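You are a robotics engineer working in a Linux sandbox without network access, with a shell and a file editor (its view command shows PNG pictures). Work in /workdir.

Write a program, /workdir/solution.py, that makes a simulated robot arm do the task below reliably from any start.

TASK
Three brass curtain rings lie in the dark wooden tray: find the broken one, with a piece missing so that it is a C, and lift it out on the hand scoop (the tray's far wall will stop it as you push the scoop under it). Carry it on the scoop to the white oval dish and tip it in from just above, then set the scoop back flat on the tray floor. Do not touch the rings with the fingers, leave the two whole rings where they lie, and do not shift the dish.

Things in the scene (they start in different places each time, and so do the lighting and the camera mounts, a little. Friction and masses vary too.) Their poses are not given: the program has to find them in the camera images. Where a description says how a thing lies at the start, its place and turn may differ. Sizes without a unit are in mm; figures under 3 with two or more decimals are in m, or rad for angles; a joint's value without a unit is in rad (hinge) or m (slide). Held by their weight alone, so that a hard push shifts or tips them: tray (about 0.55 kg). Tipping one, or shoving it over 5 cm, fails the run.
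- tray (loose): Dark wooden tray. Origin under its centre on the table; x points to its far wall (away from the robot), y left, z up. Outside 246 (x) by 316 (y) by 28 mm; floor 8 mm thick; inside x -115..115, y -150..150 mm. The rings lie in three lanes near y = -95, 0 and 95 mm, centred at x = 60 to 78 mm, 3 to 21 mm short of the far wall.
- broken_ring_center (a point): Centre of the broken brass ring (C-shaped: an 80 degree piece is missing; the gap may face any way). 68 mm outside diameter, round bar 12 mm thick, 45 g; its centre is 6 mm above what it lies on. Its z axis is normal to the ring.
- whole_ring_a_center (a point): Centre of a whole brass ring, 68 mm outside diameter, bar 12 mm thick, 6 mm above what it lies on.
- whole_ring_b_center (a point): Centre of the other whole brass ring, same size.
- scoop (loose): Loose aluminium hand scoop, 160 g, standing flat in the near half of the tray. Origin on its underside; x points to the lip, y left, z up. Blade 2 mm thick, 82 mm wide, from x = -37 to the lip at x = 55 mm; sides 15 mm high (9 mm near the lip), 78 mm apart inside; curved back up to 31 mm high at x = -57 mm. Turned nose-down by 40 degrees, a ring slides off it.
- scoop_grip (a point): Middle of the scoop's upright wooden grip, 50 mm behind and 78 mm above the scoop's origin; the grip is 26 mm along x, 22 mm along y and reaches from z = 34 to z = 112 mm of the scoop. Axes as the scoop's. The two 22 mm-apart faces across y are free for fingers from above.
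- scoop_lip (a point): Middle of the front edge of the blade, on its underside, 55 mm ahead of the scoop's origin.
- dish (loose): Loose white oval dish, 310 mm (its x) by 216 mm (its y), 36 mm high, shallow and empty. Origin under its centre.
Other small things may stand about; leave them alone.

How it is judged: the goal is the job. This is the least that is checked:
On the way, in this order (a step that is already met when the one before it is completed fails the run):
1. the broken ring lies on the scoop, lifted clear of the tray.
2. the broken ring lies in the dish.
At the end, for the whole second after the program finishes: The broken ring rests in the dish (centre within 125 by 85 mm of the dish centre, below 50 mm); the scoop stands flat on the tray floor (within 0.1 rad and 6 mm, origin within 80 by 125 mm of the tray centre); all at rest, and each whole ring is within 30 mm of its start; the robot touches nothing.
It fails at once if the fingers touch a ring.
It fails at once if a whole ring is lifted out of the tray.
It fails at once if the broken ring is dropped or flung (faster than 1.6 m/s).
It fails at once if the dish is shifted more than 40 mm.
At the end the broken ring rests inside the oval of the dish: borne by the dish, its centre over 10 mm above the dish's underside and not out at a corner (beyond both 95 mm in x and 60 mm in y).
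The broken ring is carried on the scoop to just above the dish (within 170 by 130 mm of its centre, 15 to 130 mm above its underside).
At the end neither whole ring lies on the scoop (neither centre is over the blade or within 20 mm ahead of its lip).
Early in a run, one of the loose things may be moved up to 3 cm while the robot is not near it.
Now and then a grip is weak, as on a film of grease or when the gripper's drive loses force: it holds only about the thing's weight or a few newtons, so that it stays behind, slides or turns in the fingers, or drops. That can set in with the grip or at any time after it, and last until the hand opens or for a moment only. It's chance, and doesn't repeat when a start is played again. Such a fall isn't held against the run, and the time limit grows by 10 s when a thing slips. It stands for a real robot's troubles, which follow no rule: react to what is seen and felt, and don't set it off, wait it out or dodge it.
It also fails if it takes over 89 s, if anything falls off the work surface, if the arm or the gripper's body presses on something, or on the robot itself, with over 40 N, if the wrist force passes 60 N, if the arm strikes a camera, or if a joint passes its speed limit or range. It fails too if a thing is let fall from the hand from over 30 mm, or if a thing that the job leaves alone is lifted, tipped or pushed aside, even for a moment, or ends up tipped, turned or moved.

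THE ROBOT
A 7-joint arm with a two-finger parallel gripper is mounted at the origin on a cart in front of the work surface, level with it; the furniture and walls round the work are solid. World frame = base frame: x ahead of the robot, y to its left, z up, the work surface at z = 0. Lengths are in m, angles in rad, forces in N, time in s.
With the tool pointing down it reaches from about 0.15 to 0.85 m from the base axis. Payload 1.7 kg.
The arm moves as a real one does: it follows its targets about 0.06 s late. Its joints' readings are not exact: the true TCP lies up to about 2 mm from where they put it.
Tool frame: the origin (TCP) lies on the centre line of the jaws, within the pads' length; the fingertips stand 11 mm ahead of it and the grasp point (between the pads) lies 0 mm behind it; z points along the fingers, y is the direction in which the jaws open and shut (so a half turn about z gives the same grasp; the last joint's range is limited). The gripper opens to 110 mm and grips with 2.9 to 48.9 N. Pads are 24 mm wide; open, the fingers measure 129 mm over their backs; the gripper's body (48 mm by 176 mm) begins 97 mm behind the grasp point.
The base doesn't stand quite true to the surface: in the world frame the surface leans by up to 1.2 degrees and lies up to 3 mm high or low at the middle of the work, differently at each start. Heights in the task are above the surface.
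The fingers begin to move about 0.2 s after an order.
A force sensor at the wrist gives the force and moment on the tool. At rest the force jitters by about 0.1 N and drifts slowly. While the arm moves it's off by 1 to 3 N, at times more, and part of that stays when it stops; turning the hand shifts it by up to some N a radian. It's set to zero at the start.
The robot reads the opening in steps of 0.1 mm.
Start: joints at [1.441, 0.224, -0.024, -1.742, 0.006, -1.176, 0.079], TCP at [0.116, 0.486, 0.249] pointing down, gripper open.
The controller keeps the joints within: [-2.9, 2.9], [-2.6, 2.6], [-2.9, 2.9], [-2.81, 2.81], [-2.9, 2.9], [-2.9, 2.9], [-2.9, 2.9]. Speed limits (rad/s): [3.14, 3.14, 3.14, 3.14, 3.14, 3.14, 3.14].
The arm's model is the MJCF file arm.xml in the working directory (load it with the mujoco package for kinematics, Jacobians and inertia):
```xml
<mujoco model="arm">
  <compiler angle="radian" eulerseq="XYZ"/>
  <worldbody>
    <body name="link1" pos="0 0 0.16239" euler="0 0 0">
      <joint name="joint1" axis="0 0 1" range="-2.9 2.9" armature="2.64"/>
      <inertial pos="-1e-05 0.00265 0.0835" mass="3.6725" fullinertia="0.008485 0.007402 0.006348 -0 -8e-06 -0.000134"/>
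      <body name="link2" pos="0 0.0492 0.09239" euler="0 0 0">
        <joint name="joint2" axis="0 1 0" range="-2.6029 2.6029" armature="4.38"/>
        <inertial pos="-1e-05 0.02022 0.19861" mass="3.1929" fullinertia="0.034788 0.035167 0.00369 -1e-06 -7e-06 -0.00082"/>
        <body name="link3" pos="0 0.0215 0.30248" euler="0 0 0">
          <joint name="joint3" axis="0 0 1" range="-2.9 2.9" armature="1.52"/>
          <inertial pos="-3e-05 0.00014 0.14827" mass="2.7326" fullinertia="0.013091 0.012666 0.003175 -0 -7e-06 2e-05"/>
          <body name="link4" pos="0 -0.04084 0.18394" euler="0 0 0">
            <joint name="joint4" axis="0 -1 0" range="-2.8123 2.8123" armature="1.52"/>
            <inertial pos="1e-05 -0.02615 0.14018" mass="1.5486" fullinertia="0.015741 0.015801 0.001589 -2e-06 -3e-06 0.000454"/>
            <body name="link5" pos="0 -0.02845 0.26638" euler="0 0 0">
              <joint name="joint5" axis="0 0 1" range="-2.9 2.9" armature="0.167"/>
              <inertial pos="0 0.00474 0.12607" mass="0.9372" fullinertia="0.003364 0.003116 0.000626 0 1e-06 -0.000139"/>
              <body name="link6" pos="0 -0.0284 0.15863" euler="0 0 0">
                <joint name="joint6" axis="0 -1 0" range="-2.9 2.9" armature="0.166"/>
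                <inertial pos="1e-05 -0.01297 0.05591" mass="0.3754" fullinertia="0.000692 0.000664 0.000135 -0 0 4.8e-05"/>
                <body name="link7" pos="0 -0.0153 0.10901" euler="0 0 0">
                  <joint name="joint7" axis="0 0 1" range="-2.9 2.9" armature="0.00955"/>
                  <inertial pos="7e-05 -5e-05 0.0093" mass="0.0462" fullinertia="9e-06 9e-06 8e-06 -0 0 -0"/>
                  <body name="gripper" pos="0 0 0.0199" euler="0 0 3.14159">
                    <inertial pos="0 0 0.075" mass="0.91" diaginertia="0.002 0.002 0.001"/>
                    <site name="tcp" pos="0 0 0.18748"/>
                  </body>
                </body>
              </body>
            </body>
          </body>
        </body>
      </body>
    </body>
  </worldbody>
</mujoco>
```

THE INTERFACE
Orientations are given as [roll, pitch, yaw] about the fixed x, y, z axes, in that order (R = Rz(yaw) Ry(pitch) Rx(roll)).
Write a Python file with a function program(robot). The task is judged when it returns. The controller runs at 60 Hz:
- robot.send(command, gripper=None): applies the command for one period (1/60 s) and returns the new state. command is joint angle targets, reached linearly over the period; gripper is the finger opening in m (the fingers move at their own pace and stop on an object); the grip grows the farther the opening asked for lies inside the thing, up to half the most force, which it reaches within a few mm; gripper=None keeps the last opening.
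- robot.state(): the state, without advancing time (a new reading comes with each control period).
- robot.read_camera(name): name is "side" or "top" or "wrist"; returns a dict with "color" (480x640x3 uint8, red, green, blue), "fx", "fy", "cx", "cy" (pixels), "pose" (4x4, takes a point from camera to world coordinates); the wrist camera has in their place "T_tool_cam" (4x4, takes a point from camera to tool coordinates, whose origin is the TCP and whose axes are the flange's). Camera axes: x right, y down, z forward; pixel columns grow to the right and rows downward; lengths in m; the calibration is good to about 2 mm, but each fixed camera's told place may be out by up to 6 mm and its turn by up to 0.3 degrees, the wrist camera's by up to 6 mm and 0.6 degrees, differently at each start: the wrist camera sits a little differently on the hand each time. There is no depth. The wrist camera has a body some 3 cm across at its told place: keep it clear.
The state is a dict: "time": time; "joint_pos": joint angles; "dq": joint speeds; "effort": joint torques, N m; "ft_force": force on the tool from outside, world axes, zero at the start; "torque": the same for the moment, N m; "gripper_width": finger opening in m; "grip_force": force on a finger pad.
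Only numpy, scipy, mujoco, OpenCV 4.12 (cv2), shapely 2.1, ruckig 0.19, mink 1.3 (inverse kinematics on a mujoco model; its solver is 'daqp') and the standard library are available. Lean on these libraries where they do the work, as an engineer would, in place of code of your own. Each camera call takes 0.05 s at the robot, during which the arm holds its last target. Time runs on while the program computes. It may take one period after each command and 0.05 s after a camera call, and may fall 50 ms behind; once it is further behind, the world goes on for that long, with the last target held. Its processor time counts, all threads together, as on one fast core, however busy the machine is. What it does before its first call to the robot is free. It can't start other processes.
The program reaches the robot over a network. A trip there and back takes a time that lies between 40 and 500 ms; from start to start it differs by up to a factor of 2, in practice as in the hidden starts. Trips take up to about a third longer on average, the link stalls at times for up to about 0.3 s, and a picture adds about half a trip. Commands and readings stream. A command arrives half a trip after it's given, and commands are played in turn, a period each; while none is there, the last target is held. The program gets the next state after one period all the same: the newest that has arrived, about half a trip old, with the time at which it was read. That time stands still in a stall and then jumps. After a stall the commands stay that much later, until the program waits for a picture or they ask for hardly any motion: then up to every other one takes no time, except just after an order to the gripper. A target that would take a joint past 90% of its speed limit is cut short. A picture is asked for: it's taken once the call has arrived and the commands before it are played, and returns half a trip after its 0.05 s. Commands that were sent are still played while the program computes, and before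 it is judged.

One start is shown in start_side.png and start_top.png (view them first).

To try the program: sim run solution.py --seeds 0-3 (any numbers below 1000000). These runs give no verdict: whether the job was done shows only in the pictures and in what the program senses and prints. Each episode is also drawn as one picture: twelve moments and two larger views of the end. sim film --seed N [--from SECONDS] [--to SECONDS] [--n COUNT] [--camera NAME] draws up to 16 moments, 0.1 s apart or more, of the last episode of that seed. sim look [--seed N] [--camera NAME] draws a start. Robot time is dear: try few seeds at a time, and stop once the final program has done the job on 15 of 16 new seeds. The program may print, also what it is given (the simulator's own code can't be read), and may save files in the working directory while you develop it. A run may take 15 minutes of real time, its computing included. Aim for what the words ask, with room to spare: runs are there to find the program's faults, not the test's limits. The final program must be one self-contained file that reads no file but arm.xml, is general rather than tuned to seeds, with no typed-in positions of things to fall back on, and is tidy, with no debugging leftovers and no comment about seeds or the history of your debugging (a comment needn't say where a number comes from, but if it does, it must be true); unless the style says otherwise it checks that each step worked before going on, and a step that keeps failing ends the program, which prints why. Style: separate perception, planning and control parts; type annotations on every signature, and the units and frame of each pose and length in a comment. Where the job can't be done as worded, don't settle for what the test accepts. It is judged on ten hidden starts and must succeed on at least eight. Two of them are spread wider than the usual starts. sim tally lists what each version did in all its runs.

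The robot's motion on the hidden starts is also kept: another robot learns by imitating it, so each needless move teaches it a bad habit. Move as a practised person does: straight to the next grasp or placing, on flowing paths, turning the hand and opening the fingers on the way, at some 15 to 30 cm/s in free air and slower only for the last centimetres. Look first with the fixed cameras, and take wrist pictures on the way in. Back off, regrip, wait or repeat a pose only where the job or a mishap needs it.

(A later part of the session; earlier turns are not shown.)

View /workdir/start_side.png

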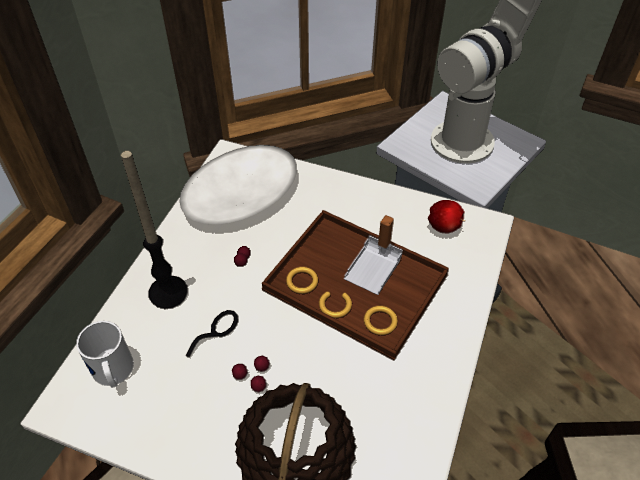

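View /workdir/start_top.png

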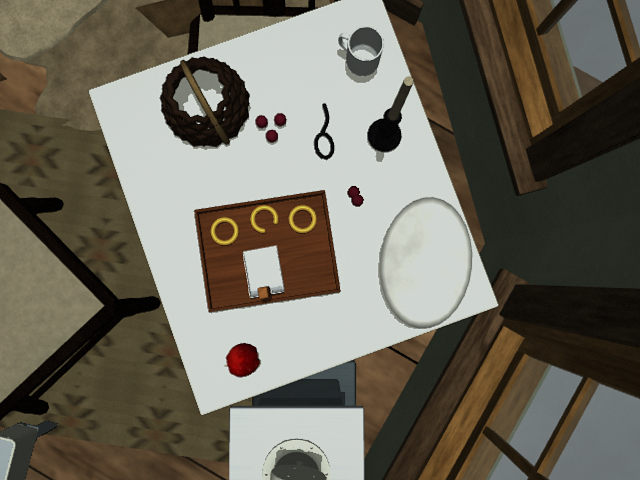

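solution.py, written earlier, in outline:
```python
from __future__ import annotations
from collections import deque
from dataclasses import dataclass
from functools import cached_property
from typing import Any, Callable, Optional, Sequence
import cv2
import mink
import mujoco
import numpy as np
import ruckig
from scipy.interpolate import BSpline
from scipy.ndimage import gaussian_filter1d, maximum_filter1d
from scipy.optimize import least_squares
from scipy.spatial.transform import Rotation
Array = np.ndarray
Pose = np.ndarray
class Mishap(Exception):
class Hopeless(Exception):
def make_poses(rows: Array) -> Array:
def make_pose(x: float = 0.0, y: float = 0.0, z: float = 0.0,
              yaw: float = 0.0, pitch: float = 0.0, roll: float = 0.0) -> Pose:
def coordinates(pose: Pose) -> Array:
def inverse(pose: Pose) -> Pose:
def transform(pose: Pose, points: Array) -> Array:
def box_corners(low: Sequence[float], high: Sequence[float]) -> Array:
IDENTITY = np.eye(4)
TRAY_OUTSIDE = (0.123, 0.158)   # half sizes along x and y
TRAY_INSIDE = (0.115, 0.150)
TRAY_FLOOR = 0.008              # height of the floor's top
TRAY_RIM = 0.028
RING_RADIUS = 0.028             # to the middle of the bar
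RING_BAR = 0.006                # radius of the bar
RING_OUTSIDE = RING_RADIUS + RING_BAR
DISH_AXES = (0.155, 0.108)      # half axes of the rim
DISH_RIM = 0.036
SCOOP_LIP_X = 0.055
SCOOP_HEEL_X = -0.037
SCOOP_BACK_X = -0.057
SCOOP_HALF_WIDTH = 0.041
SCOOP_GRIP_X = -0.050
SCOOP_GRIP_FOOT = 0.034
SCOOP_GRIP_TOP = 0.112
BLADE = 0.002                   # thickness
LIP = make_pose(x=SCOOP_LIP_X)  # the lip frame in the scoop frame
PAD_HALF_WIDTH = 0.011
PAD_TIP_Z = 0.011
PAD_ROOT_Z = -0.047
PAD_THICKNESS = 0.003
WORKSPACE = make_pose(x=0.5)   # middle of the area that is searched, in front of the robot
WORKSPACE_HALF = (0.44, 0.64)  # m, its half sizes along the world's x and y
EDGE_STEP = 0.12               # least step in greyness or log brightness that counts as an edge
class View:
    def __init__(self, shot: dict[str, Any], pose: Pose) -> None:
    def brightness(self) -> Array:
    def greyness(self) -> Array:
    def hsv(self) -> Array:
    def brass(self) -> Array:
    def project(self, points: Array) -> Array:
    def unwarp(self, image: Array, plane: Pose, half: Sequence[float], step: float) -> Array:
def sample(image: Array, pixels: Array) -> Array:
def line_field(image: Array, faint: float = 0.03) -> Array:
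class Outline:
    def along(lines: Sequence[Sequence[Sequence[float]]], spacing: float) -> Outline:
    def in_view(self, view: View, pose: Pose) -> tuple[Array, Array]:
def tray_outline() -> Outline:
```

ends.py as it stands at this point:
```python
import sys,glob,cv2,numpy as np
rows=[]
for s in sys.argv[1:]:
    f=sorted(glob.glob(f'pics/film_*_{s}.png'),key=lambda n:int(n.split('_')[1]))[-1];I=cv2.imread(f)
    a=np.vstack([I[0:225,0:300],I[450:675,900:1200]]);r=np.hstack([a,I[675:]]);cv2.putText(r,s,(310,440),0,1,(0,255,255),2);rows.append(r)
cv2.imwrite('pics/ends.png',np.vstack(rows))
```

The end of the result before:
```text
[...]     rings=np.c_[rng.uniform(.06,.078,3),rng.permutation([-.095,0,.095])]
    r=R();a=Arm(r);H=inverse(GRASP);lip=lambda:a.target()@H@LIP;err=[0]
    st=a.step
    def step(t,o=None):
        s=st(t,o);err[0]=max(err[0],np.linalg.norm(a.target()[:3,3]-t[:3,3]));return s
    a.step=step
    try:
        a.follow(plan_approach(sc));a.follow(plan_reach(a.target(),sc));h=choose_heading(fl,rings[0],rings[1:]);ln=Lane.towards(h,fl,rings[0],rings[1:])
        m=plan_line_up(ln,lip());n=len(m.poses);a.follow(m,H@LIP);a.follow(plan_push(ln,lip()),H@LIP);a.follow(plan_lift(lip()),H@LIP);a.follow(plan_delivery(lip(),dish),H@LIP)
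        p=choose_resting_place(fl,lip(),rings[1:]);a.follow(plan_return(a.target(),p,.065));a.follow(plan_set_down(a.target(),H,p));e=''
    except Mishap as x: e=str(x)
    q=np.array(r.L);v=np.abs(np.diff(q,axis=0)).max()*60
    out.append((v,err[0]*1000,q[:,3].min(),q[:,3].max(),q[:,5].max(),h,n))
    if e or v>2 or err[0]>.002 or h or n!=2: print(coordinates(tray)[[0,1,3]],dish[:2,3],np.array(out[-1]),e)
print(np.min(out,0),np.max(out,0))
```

```bash
cd /workdir && cat probe.py; python - <<'E'
import pickle,glob,cv2,numpy as np
f=sorted(glob.glob('data/p*.pkl'))
D=pickle.load(open(f[0],'rb'));print(type(D),D.keys() if hasattr(D,'keys') else len(D))
E
```

```text
import pickle, time, os, numpy as np
def program(robot):
    d={'s0':robot.state()}
    for n in ('top','side','wrist'):
        d[n]=robot.read_camera(n); d['t_'+n]=robot.state()['time']
    k=len(os.listdir('data'))
    pickle.dump(d,open(f'data/p{time.time_ns()}.pkl','wb'))
    np.set_printoptions(precision=4,suppress=True)
    print([d['t_'+n] for n in ('top','side','wrist')])
    if k<1:
        print(d['s0'])
        for n in ('top','side','wrist'): print(n,{k:v for k,v in d[n].items() if k!='color'})
<class 'dict'> dict_keys(['s0', 'top', 't_top', 'side', 't_side', 'wrist', 't_wrist'])
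```

```bash
cd /workdir && python - <<'E'
import pickle,glob,cv2,numpy as np
f=sorted(glob.glob('data/p*.pkl'))
rows=[]
for k in (0,1):
    D=pickle.load(open(f[k],'rb'));rows.append(np.hstack([D['top']['color'],D['side']['color']])[:,:,::-1])
cv2.imwrite('pics/a.png',np.vstack(rows))
E
```

View /workdir/pics/a.png

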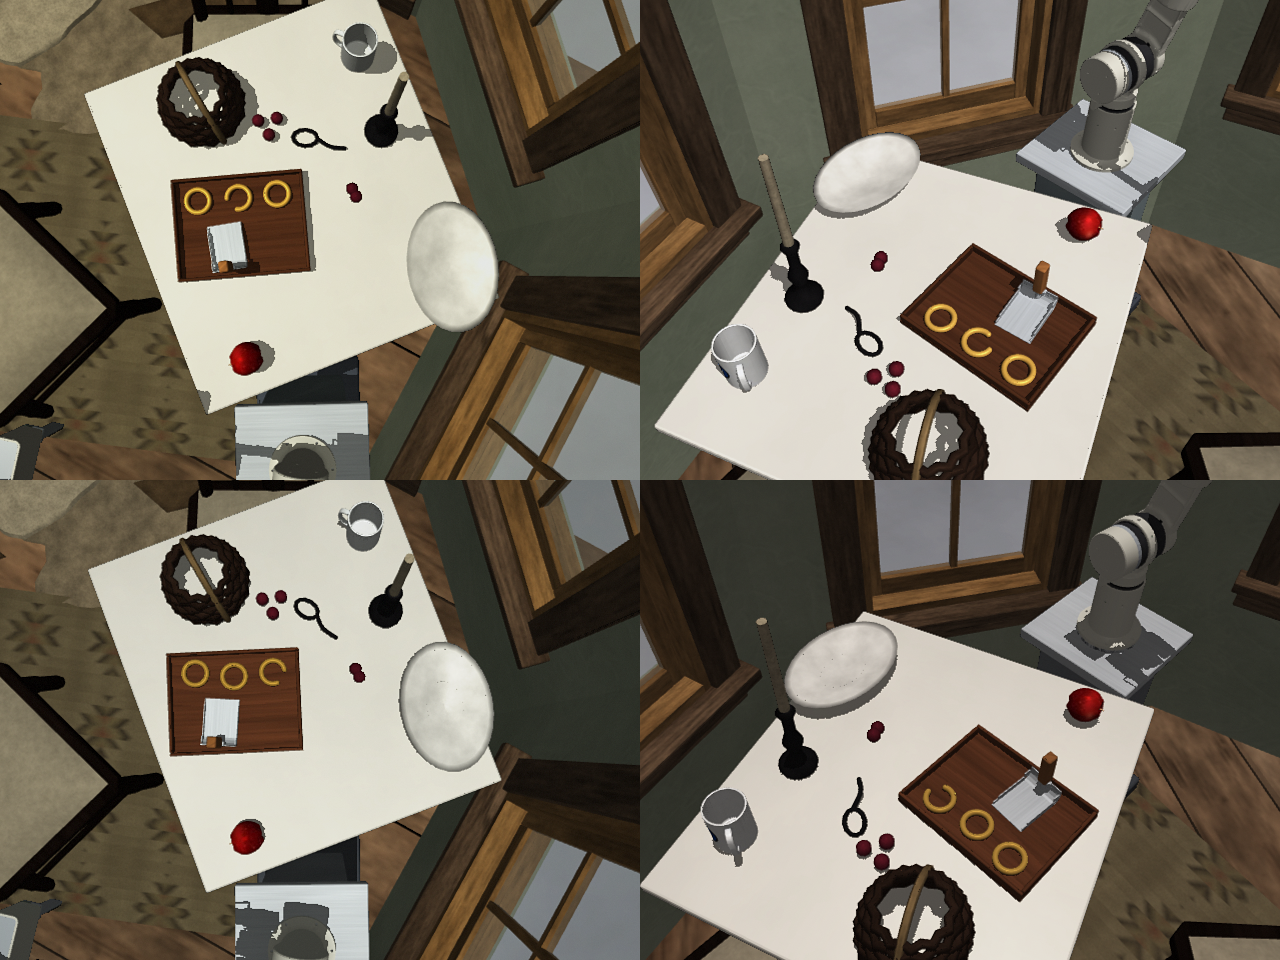

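```bash
cd /workdir && cat > t12.py <<'E'
import pickle,glob,cv2,numpy as np,mujoco
import solution as S
from solution import *
np.set_printoptions(precision=3,suppress=True,linewidth=200)
f=sorted(glob.glob('data/p*.pkl'))
def tri(D,a,b):
    Ps=[View(D[n],D[n]['pose']).intrinsics@inverse(D[n]['pose'])[:3] for n in('top','side')]
    X=cv2.triangulatePoints(*Ps,np.array(a,float),np.array(b,float));return (X[:3]/X[3]).ravel()
D0,D1=(pickle.load(open(x,'rb')) for x in f[:2])
tip=tri(D0,(403,76),(763-640,157));print('tip',tip,tri(D1,(409,558-480),(762-640,621-480)),'foot',tri(D0,(381,131),(804-640,295)))
print('sill corner',tri(D0,(517,184),(758-640,207)))
# observed dish positions
ds=[]
for x in sorted(glob.glob('data/*.pkl')):
    D=pickle.load(open(x,'rb'));sh=D.get('top',D);v=View(sh,sh['pose']);e=Eyes(None,None);e.find_tray(v);e.update_dish(v);ds.append(e.dish[:2,3])
ds=np.array(ds);print('dish range',ds.min(0),ds.max(0))
m=mujoco.MjModel.from_xml_path('arm.xml');d=mujoco.MjData(m)
Q0=np.array([1.441,0.224,-0.024,-1.742,0.006,-1.176,0.079])
class R:
    def __init__(s): s.q=Q0.copy();s.L=[]
    def state(s): return dict(joint_pos=s.q,ft_force=np.zeros(3),grip_force=15.,gripper_width=.022)
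    def send(s,q,g=None): s.q=q.copy();s.L.append(s.q);return s.state()
C=np.c_[np.full(30,tip[0]),np.full(30,tip[1]),np.linspace(0.1,tip[2],30)]
cam=D0['wrist']['T_tool_cam'][:3,3];print('cam',cam)
def clear(q):
    d.qpos[:]=q;mujoco.mj_kinematics(m,d);T=np.eye(4);T[:3,:3]=d.site_xmat[0].reshape(3,3);T[:3,3]=d.site_xpos[0]
    p=transform(inverse(T),C);box=np.linalg.norm(np.maximum(np.abs(p-(0,0,-.14))-(.024,.088,.045),0),axis=1).min()
    c=np.linalg.norm(p-cam,axis=1).min()-.025
    pts=np.vstack([np.linspace(d.xpos[a],d.xpos[a+1],8) for a in (5,6,7)]);w=np.linalg.norm(pts[:,None]-C,axis=2).min()-.055
    return np.array([box,c,w])-.011
def run(xy):
    fl=make_pose(.56,.13,.008);sc=fl@make_pose(-.047,0);dish=make_pose(*xy);r=R();a=Arm(r);H=inverse(GRASP);lip=lambda:a.target()@H@LIP
    a.follow(plan_approach(sc));a.follow(Move([fl@make_pose(.1,-.095,.04)]),H@LIP);n=len(r.L);a.follow(plan_delivery(lip(),dish),H@LIP)
    a.follow(plan_return(a.target(),sc,.065));return np.min([clear(q) for q in r.L[n::3]],0),d
for x in (.55,.6,.63,.66,.7):
    print(x,[run((x,y))[0].min().round(3) for y in (-.14,-.18,-.22,-.26,-.3,-.34)])
print(ds[np.argsort(-ds[:,0])][:10])
E
python t12.py
```

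```text
tip [ 0.809 -0.216  0.39 ] [ 0.795 -0.216  0.403] foot [ 0.81  -0.213 -0.01 ]
sill corner [ 0.682 -0.57  -0.101]
dish range [ 0.41  -0.365] [ 0.625 -0.19 ]
cam [ 0.068  0.011 -0.167]
0.55 [np.float64(0.096), np.float64(0.085), np.float64(0.089), np.float64(0.106), np.float64(0.133), np.float64(0.166)]
0.6 [np.float64(0.054), np.float64(0.037), np.float64(0.04), np.float64(0.062), np.float64(0.094), np.float64(0.126)]
0.63 [np.float64(0.032), np.float64(0.009), np.float64(0.012), np.float64(0.039), np.float64(0.075), np.float64(0.108)]
0.66 [np.float64(0.016), np.float64(-0.015), np.float64(-0.012), np.float64(0.022), np.float64(0.061), np.float64(0.09)]
0.7 [np.float64(0.009), np.float64(-0.023), np.float64(-0.025), np.float64(0.003), np.float64(0.038), np.float64(0.062)]
[[ 0.625 -0.33 ]
 [ 0.57  -0.255]
 [ 0.565 -0.255]
 [ 0.565 -0.35 ]
 [ 0.565 -0.27 ]
 [ 0.565 -0.27 ]
 [ 0.56  -0.31 ]
 [ 0.56  -0.25 ]
 [ 0.545 -0.25 ]
 [ 0.535 -0.28 ]]
```

```bash
cd /workdir && sim run solution.py --seeds 208-211 2>&1 | grep -v drawn; python ends.py 208 209 210 211
```

View /workdir/pics/ends.png

```text
seed 208: ran (17.12 s, 0.14 s of it while the program computed)
  peaks (forces smoothed over 0.04 s; joint_speed as a share of its limit): {'wrist_N': 3.0, 'joint_speed': 0.46}
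  printed:
    done: the broken ring lies in the dish and the scoop is back in the tray
seed 209: ran (17.57 s, 0.12 s of it while the program computed)
  peaks (forces smoothed over 0.04 s; joint_speed as a share of its limit): {'wrist_N': 3.49, 'joint_speed': 0.45}
  printed:
    done: the broken ring lies in the dish and the scoop is back in the tray
seed 210: ran (17.41 s, 0.13 s of it while the program computed)
  peaks (forces smoothed over 0.04 s; joint_speed as a share of its limit): {'wrist_N': 4.48, 'joint_speed': 0.35}
  printed:
    done: the broken ring lies in the dish and the scoop is back in the tray
seed 211: ran (16.79 s, 0.14 s of it while the program computed)
  peaks (forces smoothed over 0.04 s; joint_speed as a share of its limit): {'wrist_N': 2.96, 'joint_speed': 0.41}
  printed:
    done: the broken ring lies in the dish and the scoop is back in the tray
4 run
```

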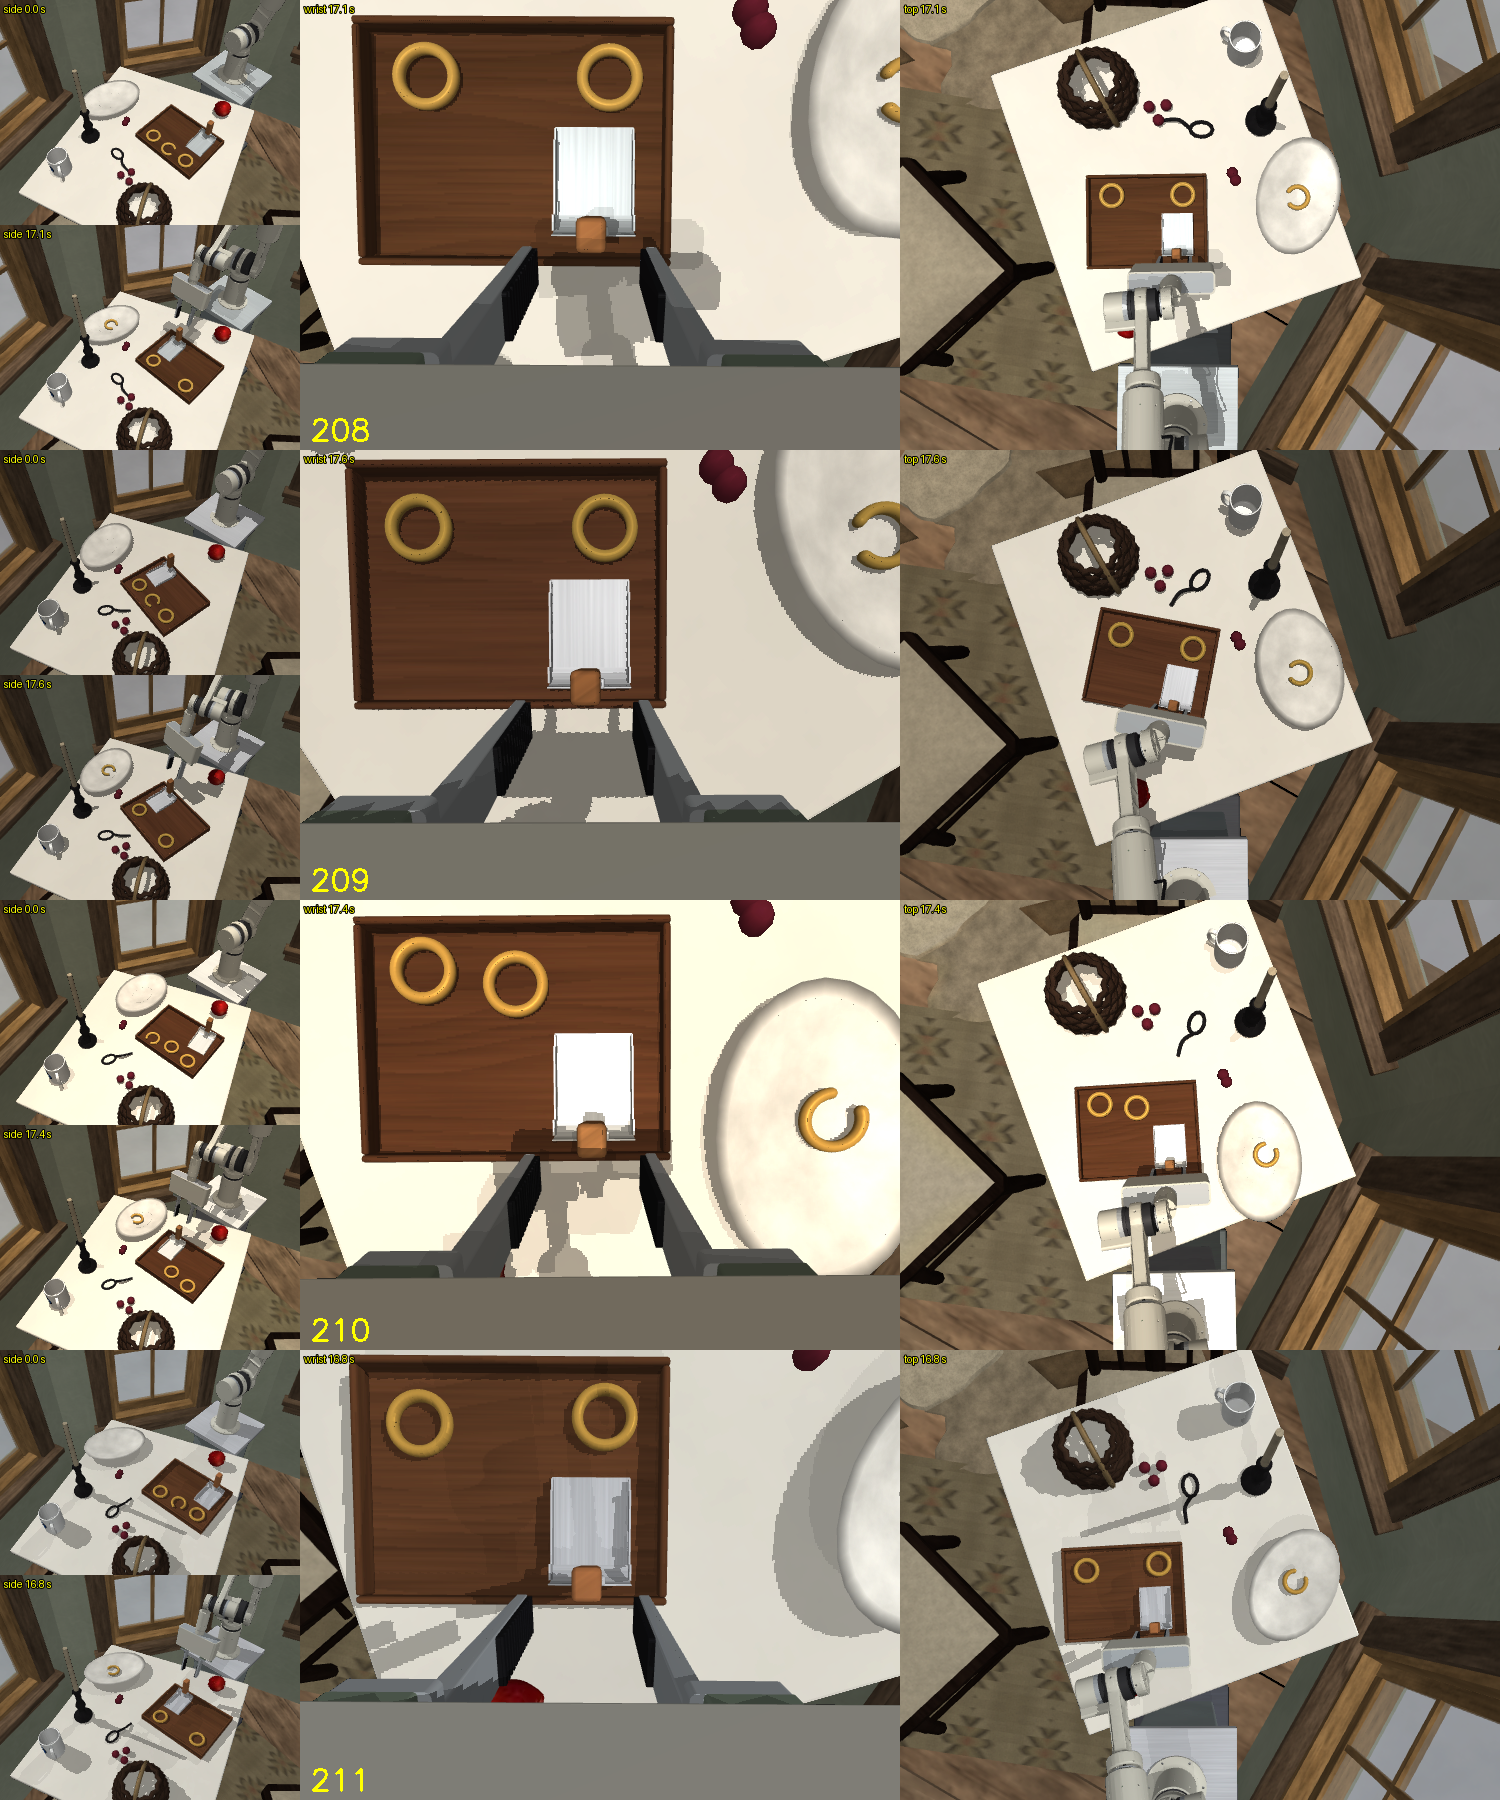

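```bash
cd /workdir && sim run solution.py --seeds 212-215 2>&1 | grep -v drawn; python ends.py 212 213 214 215; sim tally
```

View /workdir/pics/ends.png

```text
seed 212: ran (17.63 s, 0.13 s of it while the program computed)
  peaks (forces smoothed over 0.04 s; joint_speed as a share of its limit): {'wrist_N': 3.24, 'joint_speed': 0.38}
  printed:
    done: the broken ring lies in the dish and the scoop is back in the tray
seed 213: ran (18.57 s, 0.17 s of it while the program computed)
  peaks (forces smoothed over 0.04 s; joint_speed as a share of its limit): {'wrist_N': 3.11, 'joint_speed': 0.37}
  printed:
    done: the broken ring lies in the dish and the scoop is back in the tray
seed 214: ran (19.04 s, 0.21 s of it while the program computed)
  peaks (forces smoothed over 0.04 s; joint_speed as a share of its limit): {'wrist_N': 4.06, 'joint_speed': 0.39}
  printed:
    done: the broken ring lies in the dish and the scoop is back in the tray
seed 215: ran (17.38 s, 0.16 s of it while the program computed)
  peaks (forces smoothed over 0.04 s; joint_speed as a share of its limit): {'wrist_N': 3.1, 'joint_speed': 0.35}
  printed:
    done: the broken ring lies in the dish and the scoop is back in the tray
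4 run
versions 1-10: 37 runs
version 11, f_b.py: 1 runs, on seeds 24; peak wrist force 3 N, highest fall 11 mm, largest shift of a thing to be left alone 0 mm
version 12, f_c.py: 1 runs, on seeds 25; peak wrist force 3 N, highest fall 10 mm, largest shift of a thing to be left alone 0 mm
version 13, f_d.py: 1 runs, on seeds 26; peak wrist force 3 N, highest fall 56 mm, largest shift of a thing to be left alone 0 mm
version 14, sweep.py: 30 runs, on seeds 100-129; peak wrist force 0 N, highest fall 0 mm, largest shift of a thing to be left alone 0 mm
version 15, f_a.py: 2 runs, on seeds 14; peak wrist force 5 N, highest fall 24 mm, largest shift of a thing to be left alone 18 mm
version 16, f_b.py: 1 runs, on seeds 31; peak wrist force 6 N, highest fall 3 mm, largest shift of a thing to be left alone 0 mm
version 17, f_c.py: 1 runs, on seeds 32; peak wrist force 18 N, highest fall 2 mm, largest shift of a thing to be left alone 0 mm
version 18, f_d.py: 1 runs, on seeds 24; peak wrist force 3 N, highest fall 5 mm, largest shift of a thing to be left alone 0 mm
version 19, f_b.py: 1 runs, on seeds 33; peak wrist force 3 N, highest fall 3 mm, largest shift of a thing to be left alone 0 mm
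version 20, f_c.py: 2 runs, on seeds 34; peak wrist force 4 N, highest fall 3 mm, largest shift of a thing to be left alone 0 mm
version 21, f_d.py: 1 runs, on seeds 35; peak wrist force 5 N, highest fall 58 mm, largest shift of a thing to be left alone 1 mm
version 22, solution.py as it stands: 16 runs, on seeds 200-215; peak wrist force 10 N, highest fall 4 mm, largest shift of a thing to be left alone 0 mm
```

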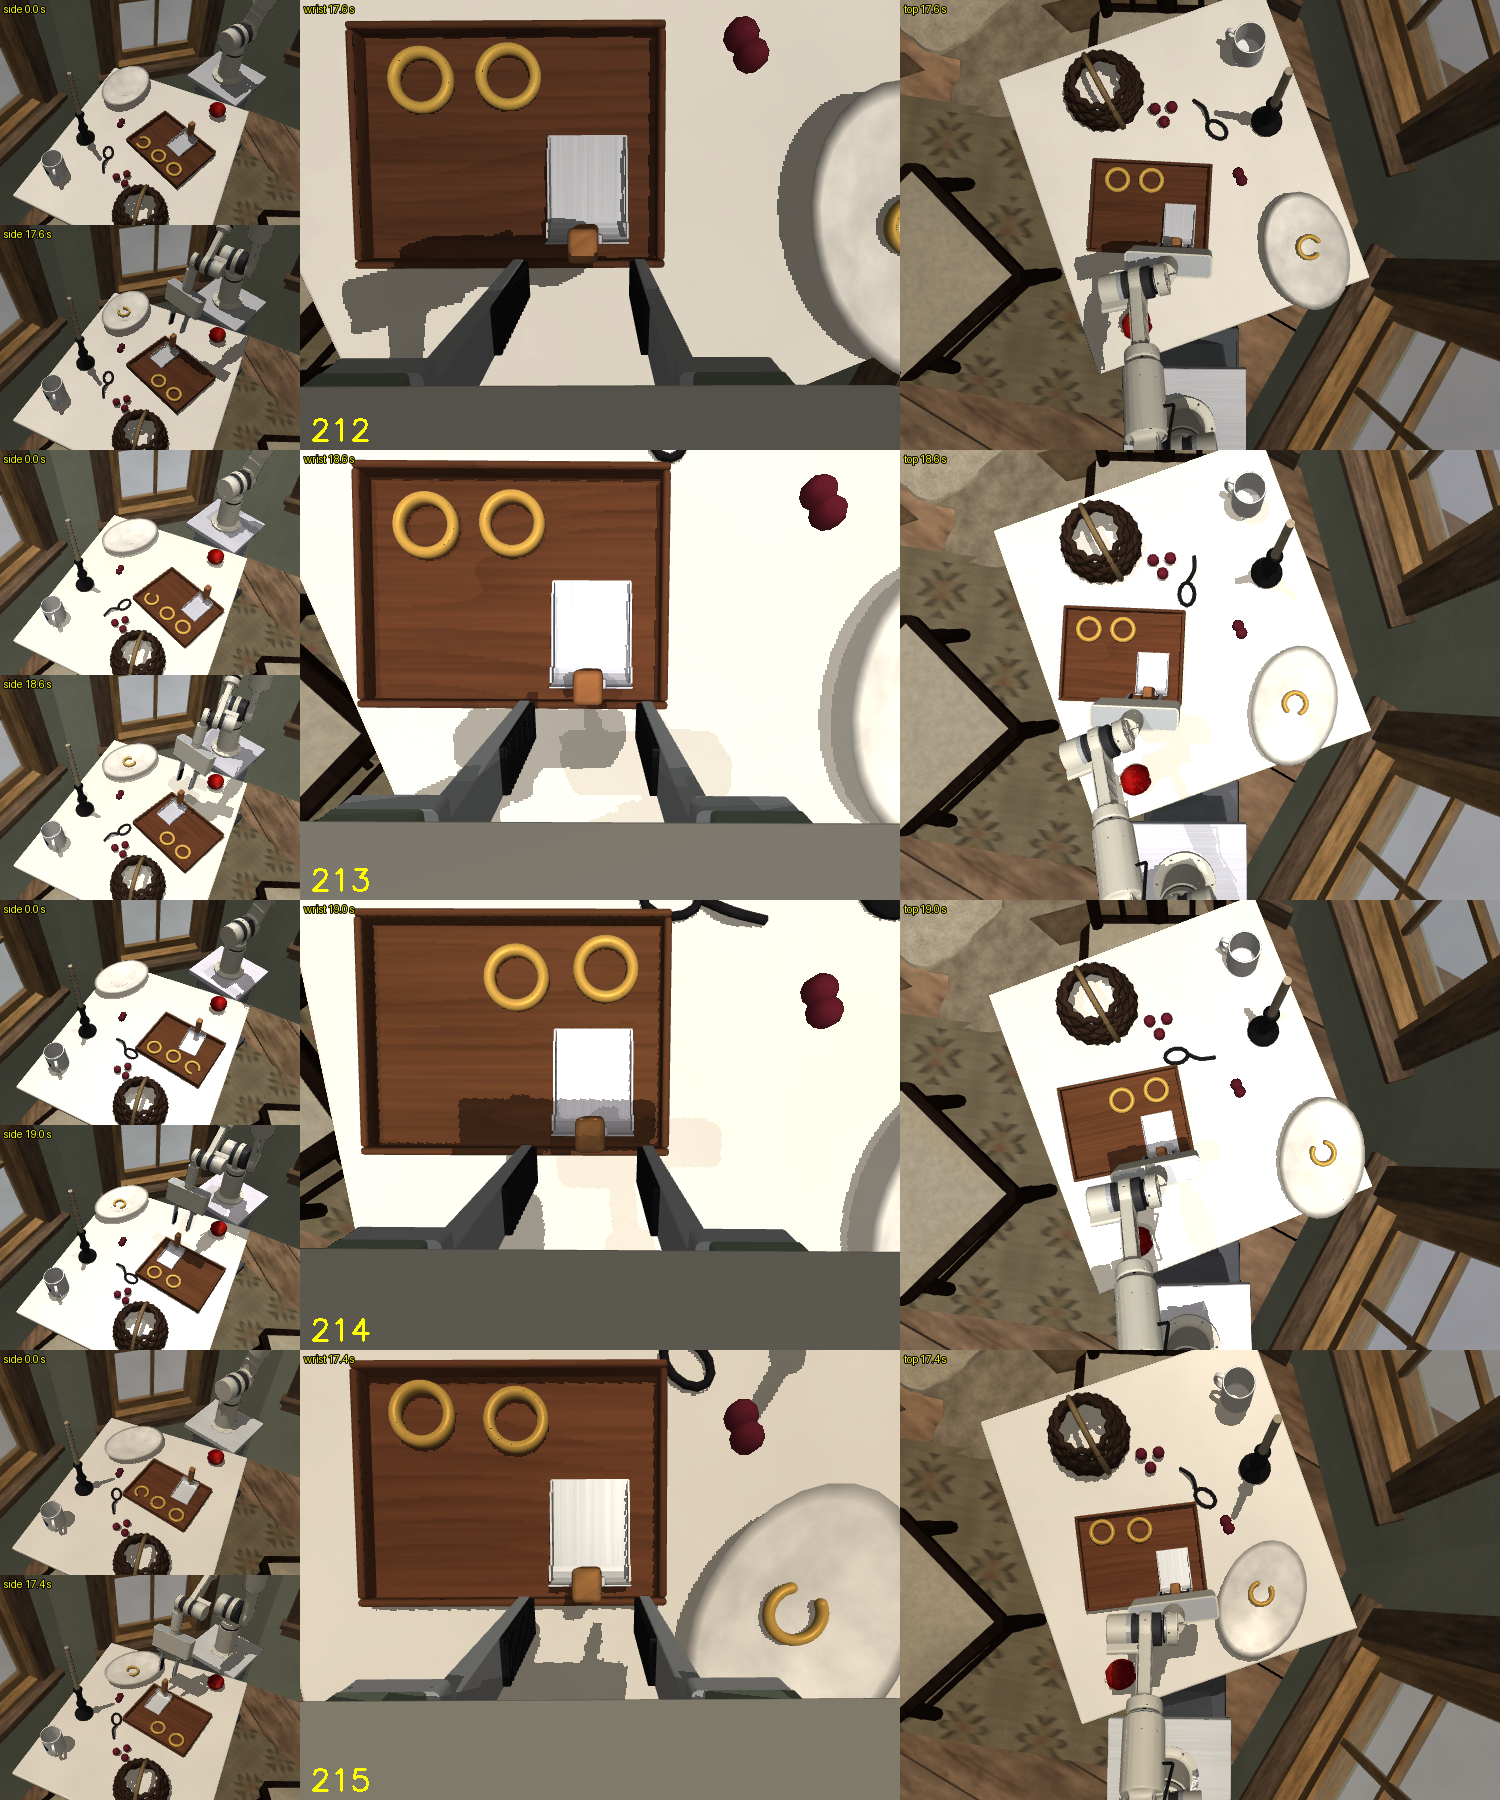

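```bash
cd /workdir && sim film --seed 215 --from 0 --to 4.5 --n 16 --camera top; python - <<'E'
import glob,cv2,numpy as np
T=[]
for s in range(200,216):
    I=cv2.imread(glob.glob(f'pics/film_*_{s}.png')[0]);d=cv2.absdiff(I[0:225,0:300],I[450:675,900:1200]);d=np.clip(d.astype(int)*3,0,255).astype(np.uint8);cv2.putText(d,str(s),(5,215),0,.6,(0,255,255),1);T.append(d)
cv2.imwrite('pics/a.png',np.vstack([np.hstack(T[i:i+4]) for i in range(0,16,4)]))
E
```

View /workdir/pics/a.png

```text
picture: /workdir/pics/part_3_215.png
```

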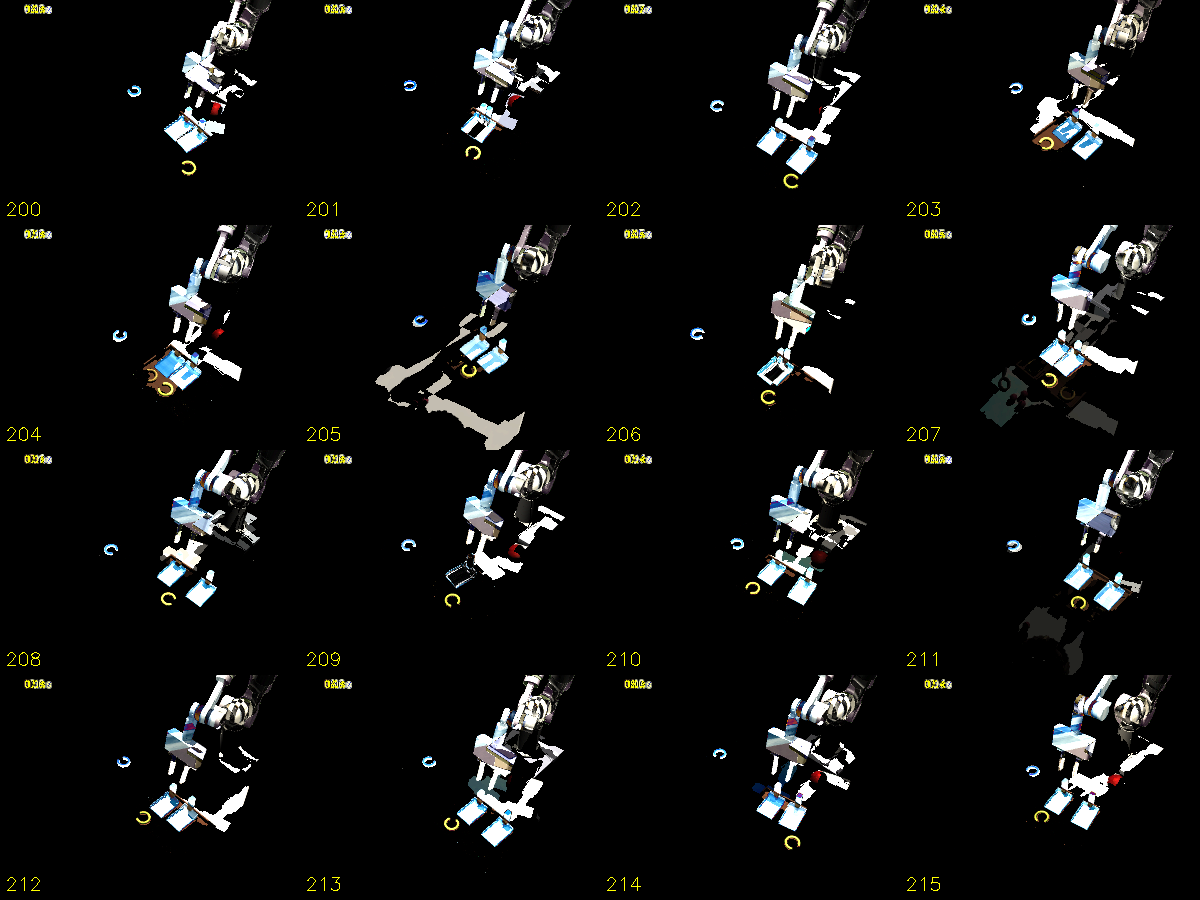

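```bash
cd /workdir && python - <<'E'
import ast,re
s=open('solution.py').read();t=ast.parse(s)
for n in ast.walk(t):
    if isinstance(n,ast.FunctionDef):
        if n.returns is None or any(a.annotation is None and a.arg!='self' for a in n.args.args): print('unannotated',n.name)
        if len(re.findall(r'\b'+n.name+r'\b',s))<2 and n.name!='program': print('unused',n.name)
for c in set(re.findall(r'^([A-Z_]+) =',s,re.M)):
    if len(re.findall(r'\b'+c+r'\b',s))<2: print('unused',c)
print(len(s.splitlines()),'lines')
E
grep -n -i "seed\|debug\|pickle\|open(\|print(" solution.py; sim tally | tail -1
```

```text
1256 lines
1004:                print(f"mishap: {mishap}")
1254:        print("done: the broken ring lies in the dish and the scoop is back in the tray")
1256:        print(f"stopped: {reason}")
version 22, solution.py as it stands: 16 runs, on seeds 200-215; peak wrist force 10 N, highest fall 4 mm, largest shift of a thing to be left alone 0 mm
```

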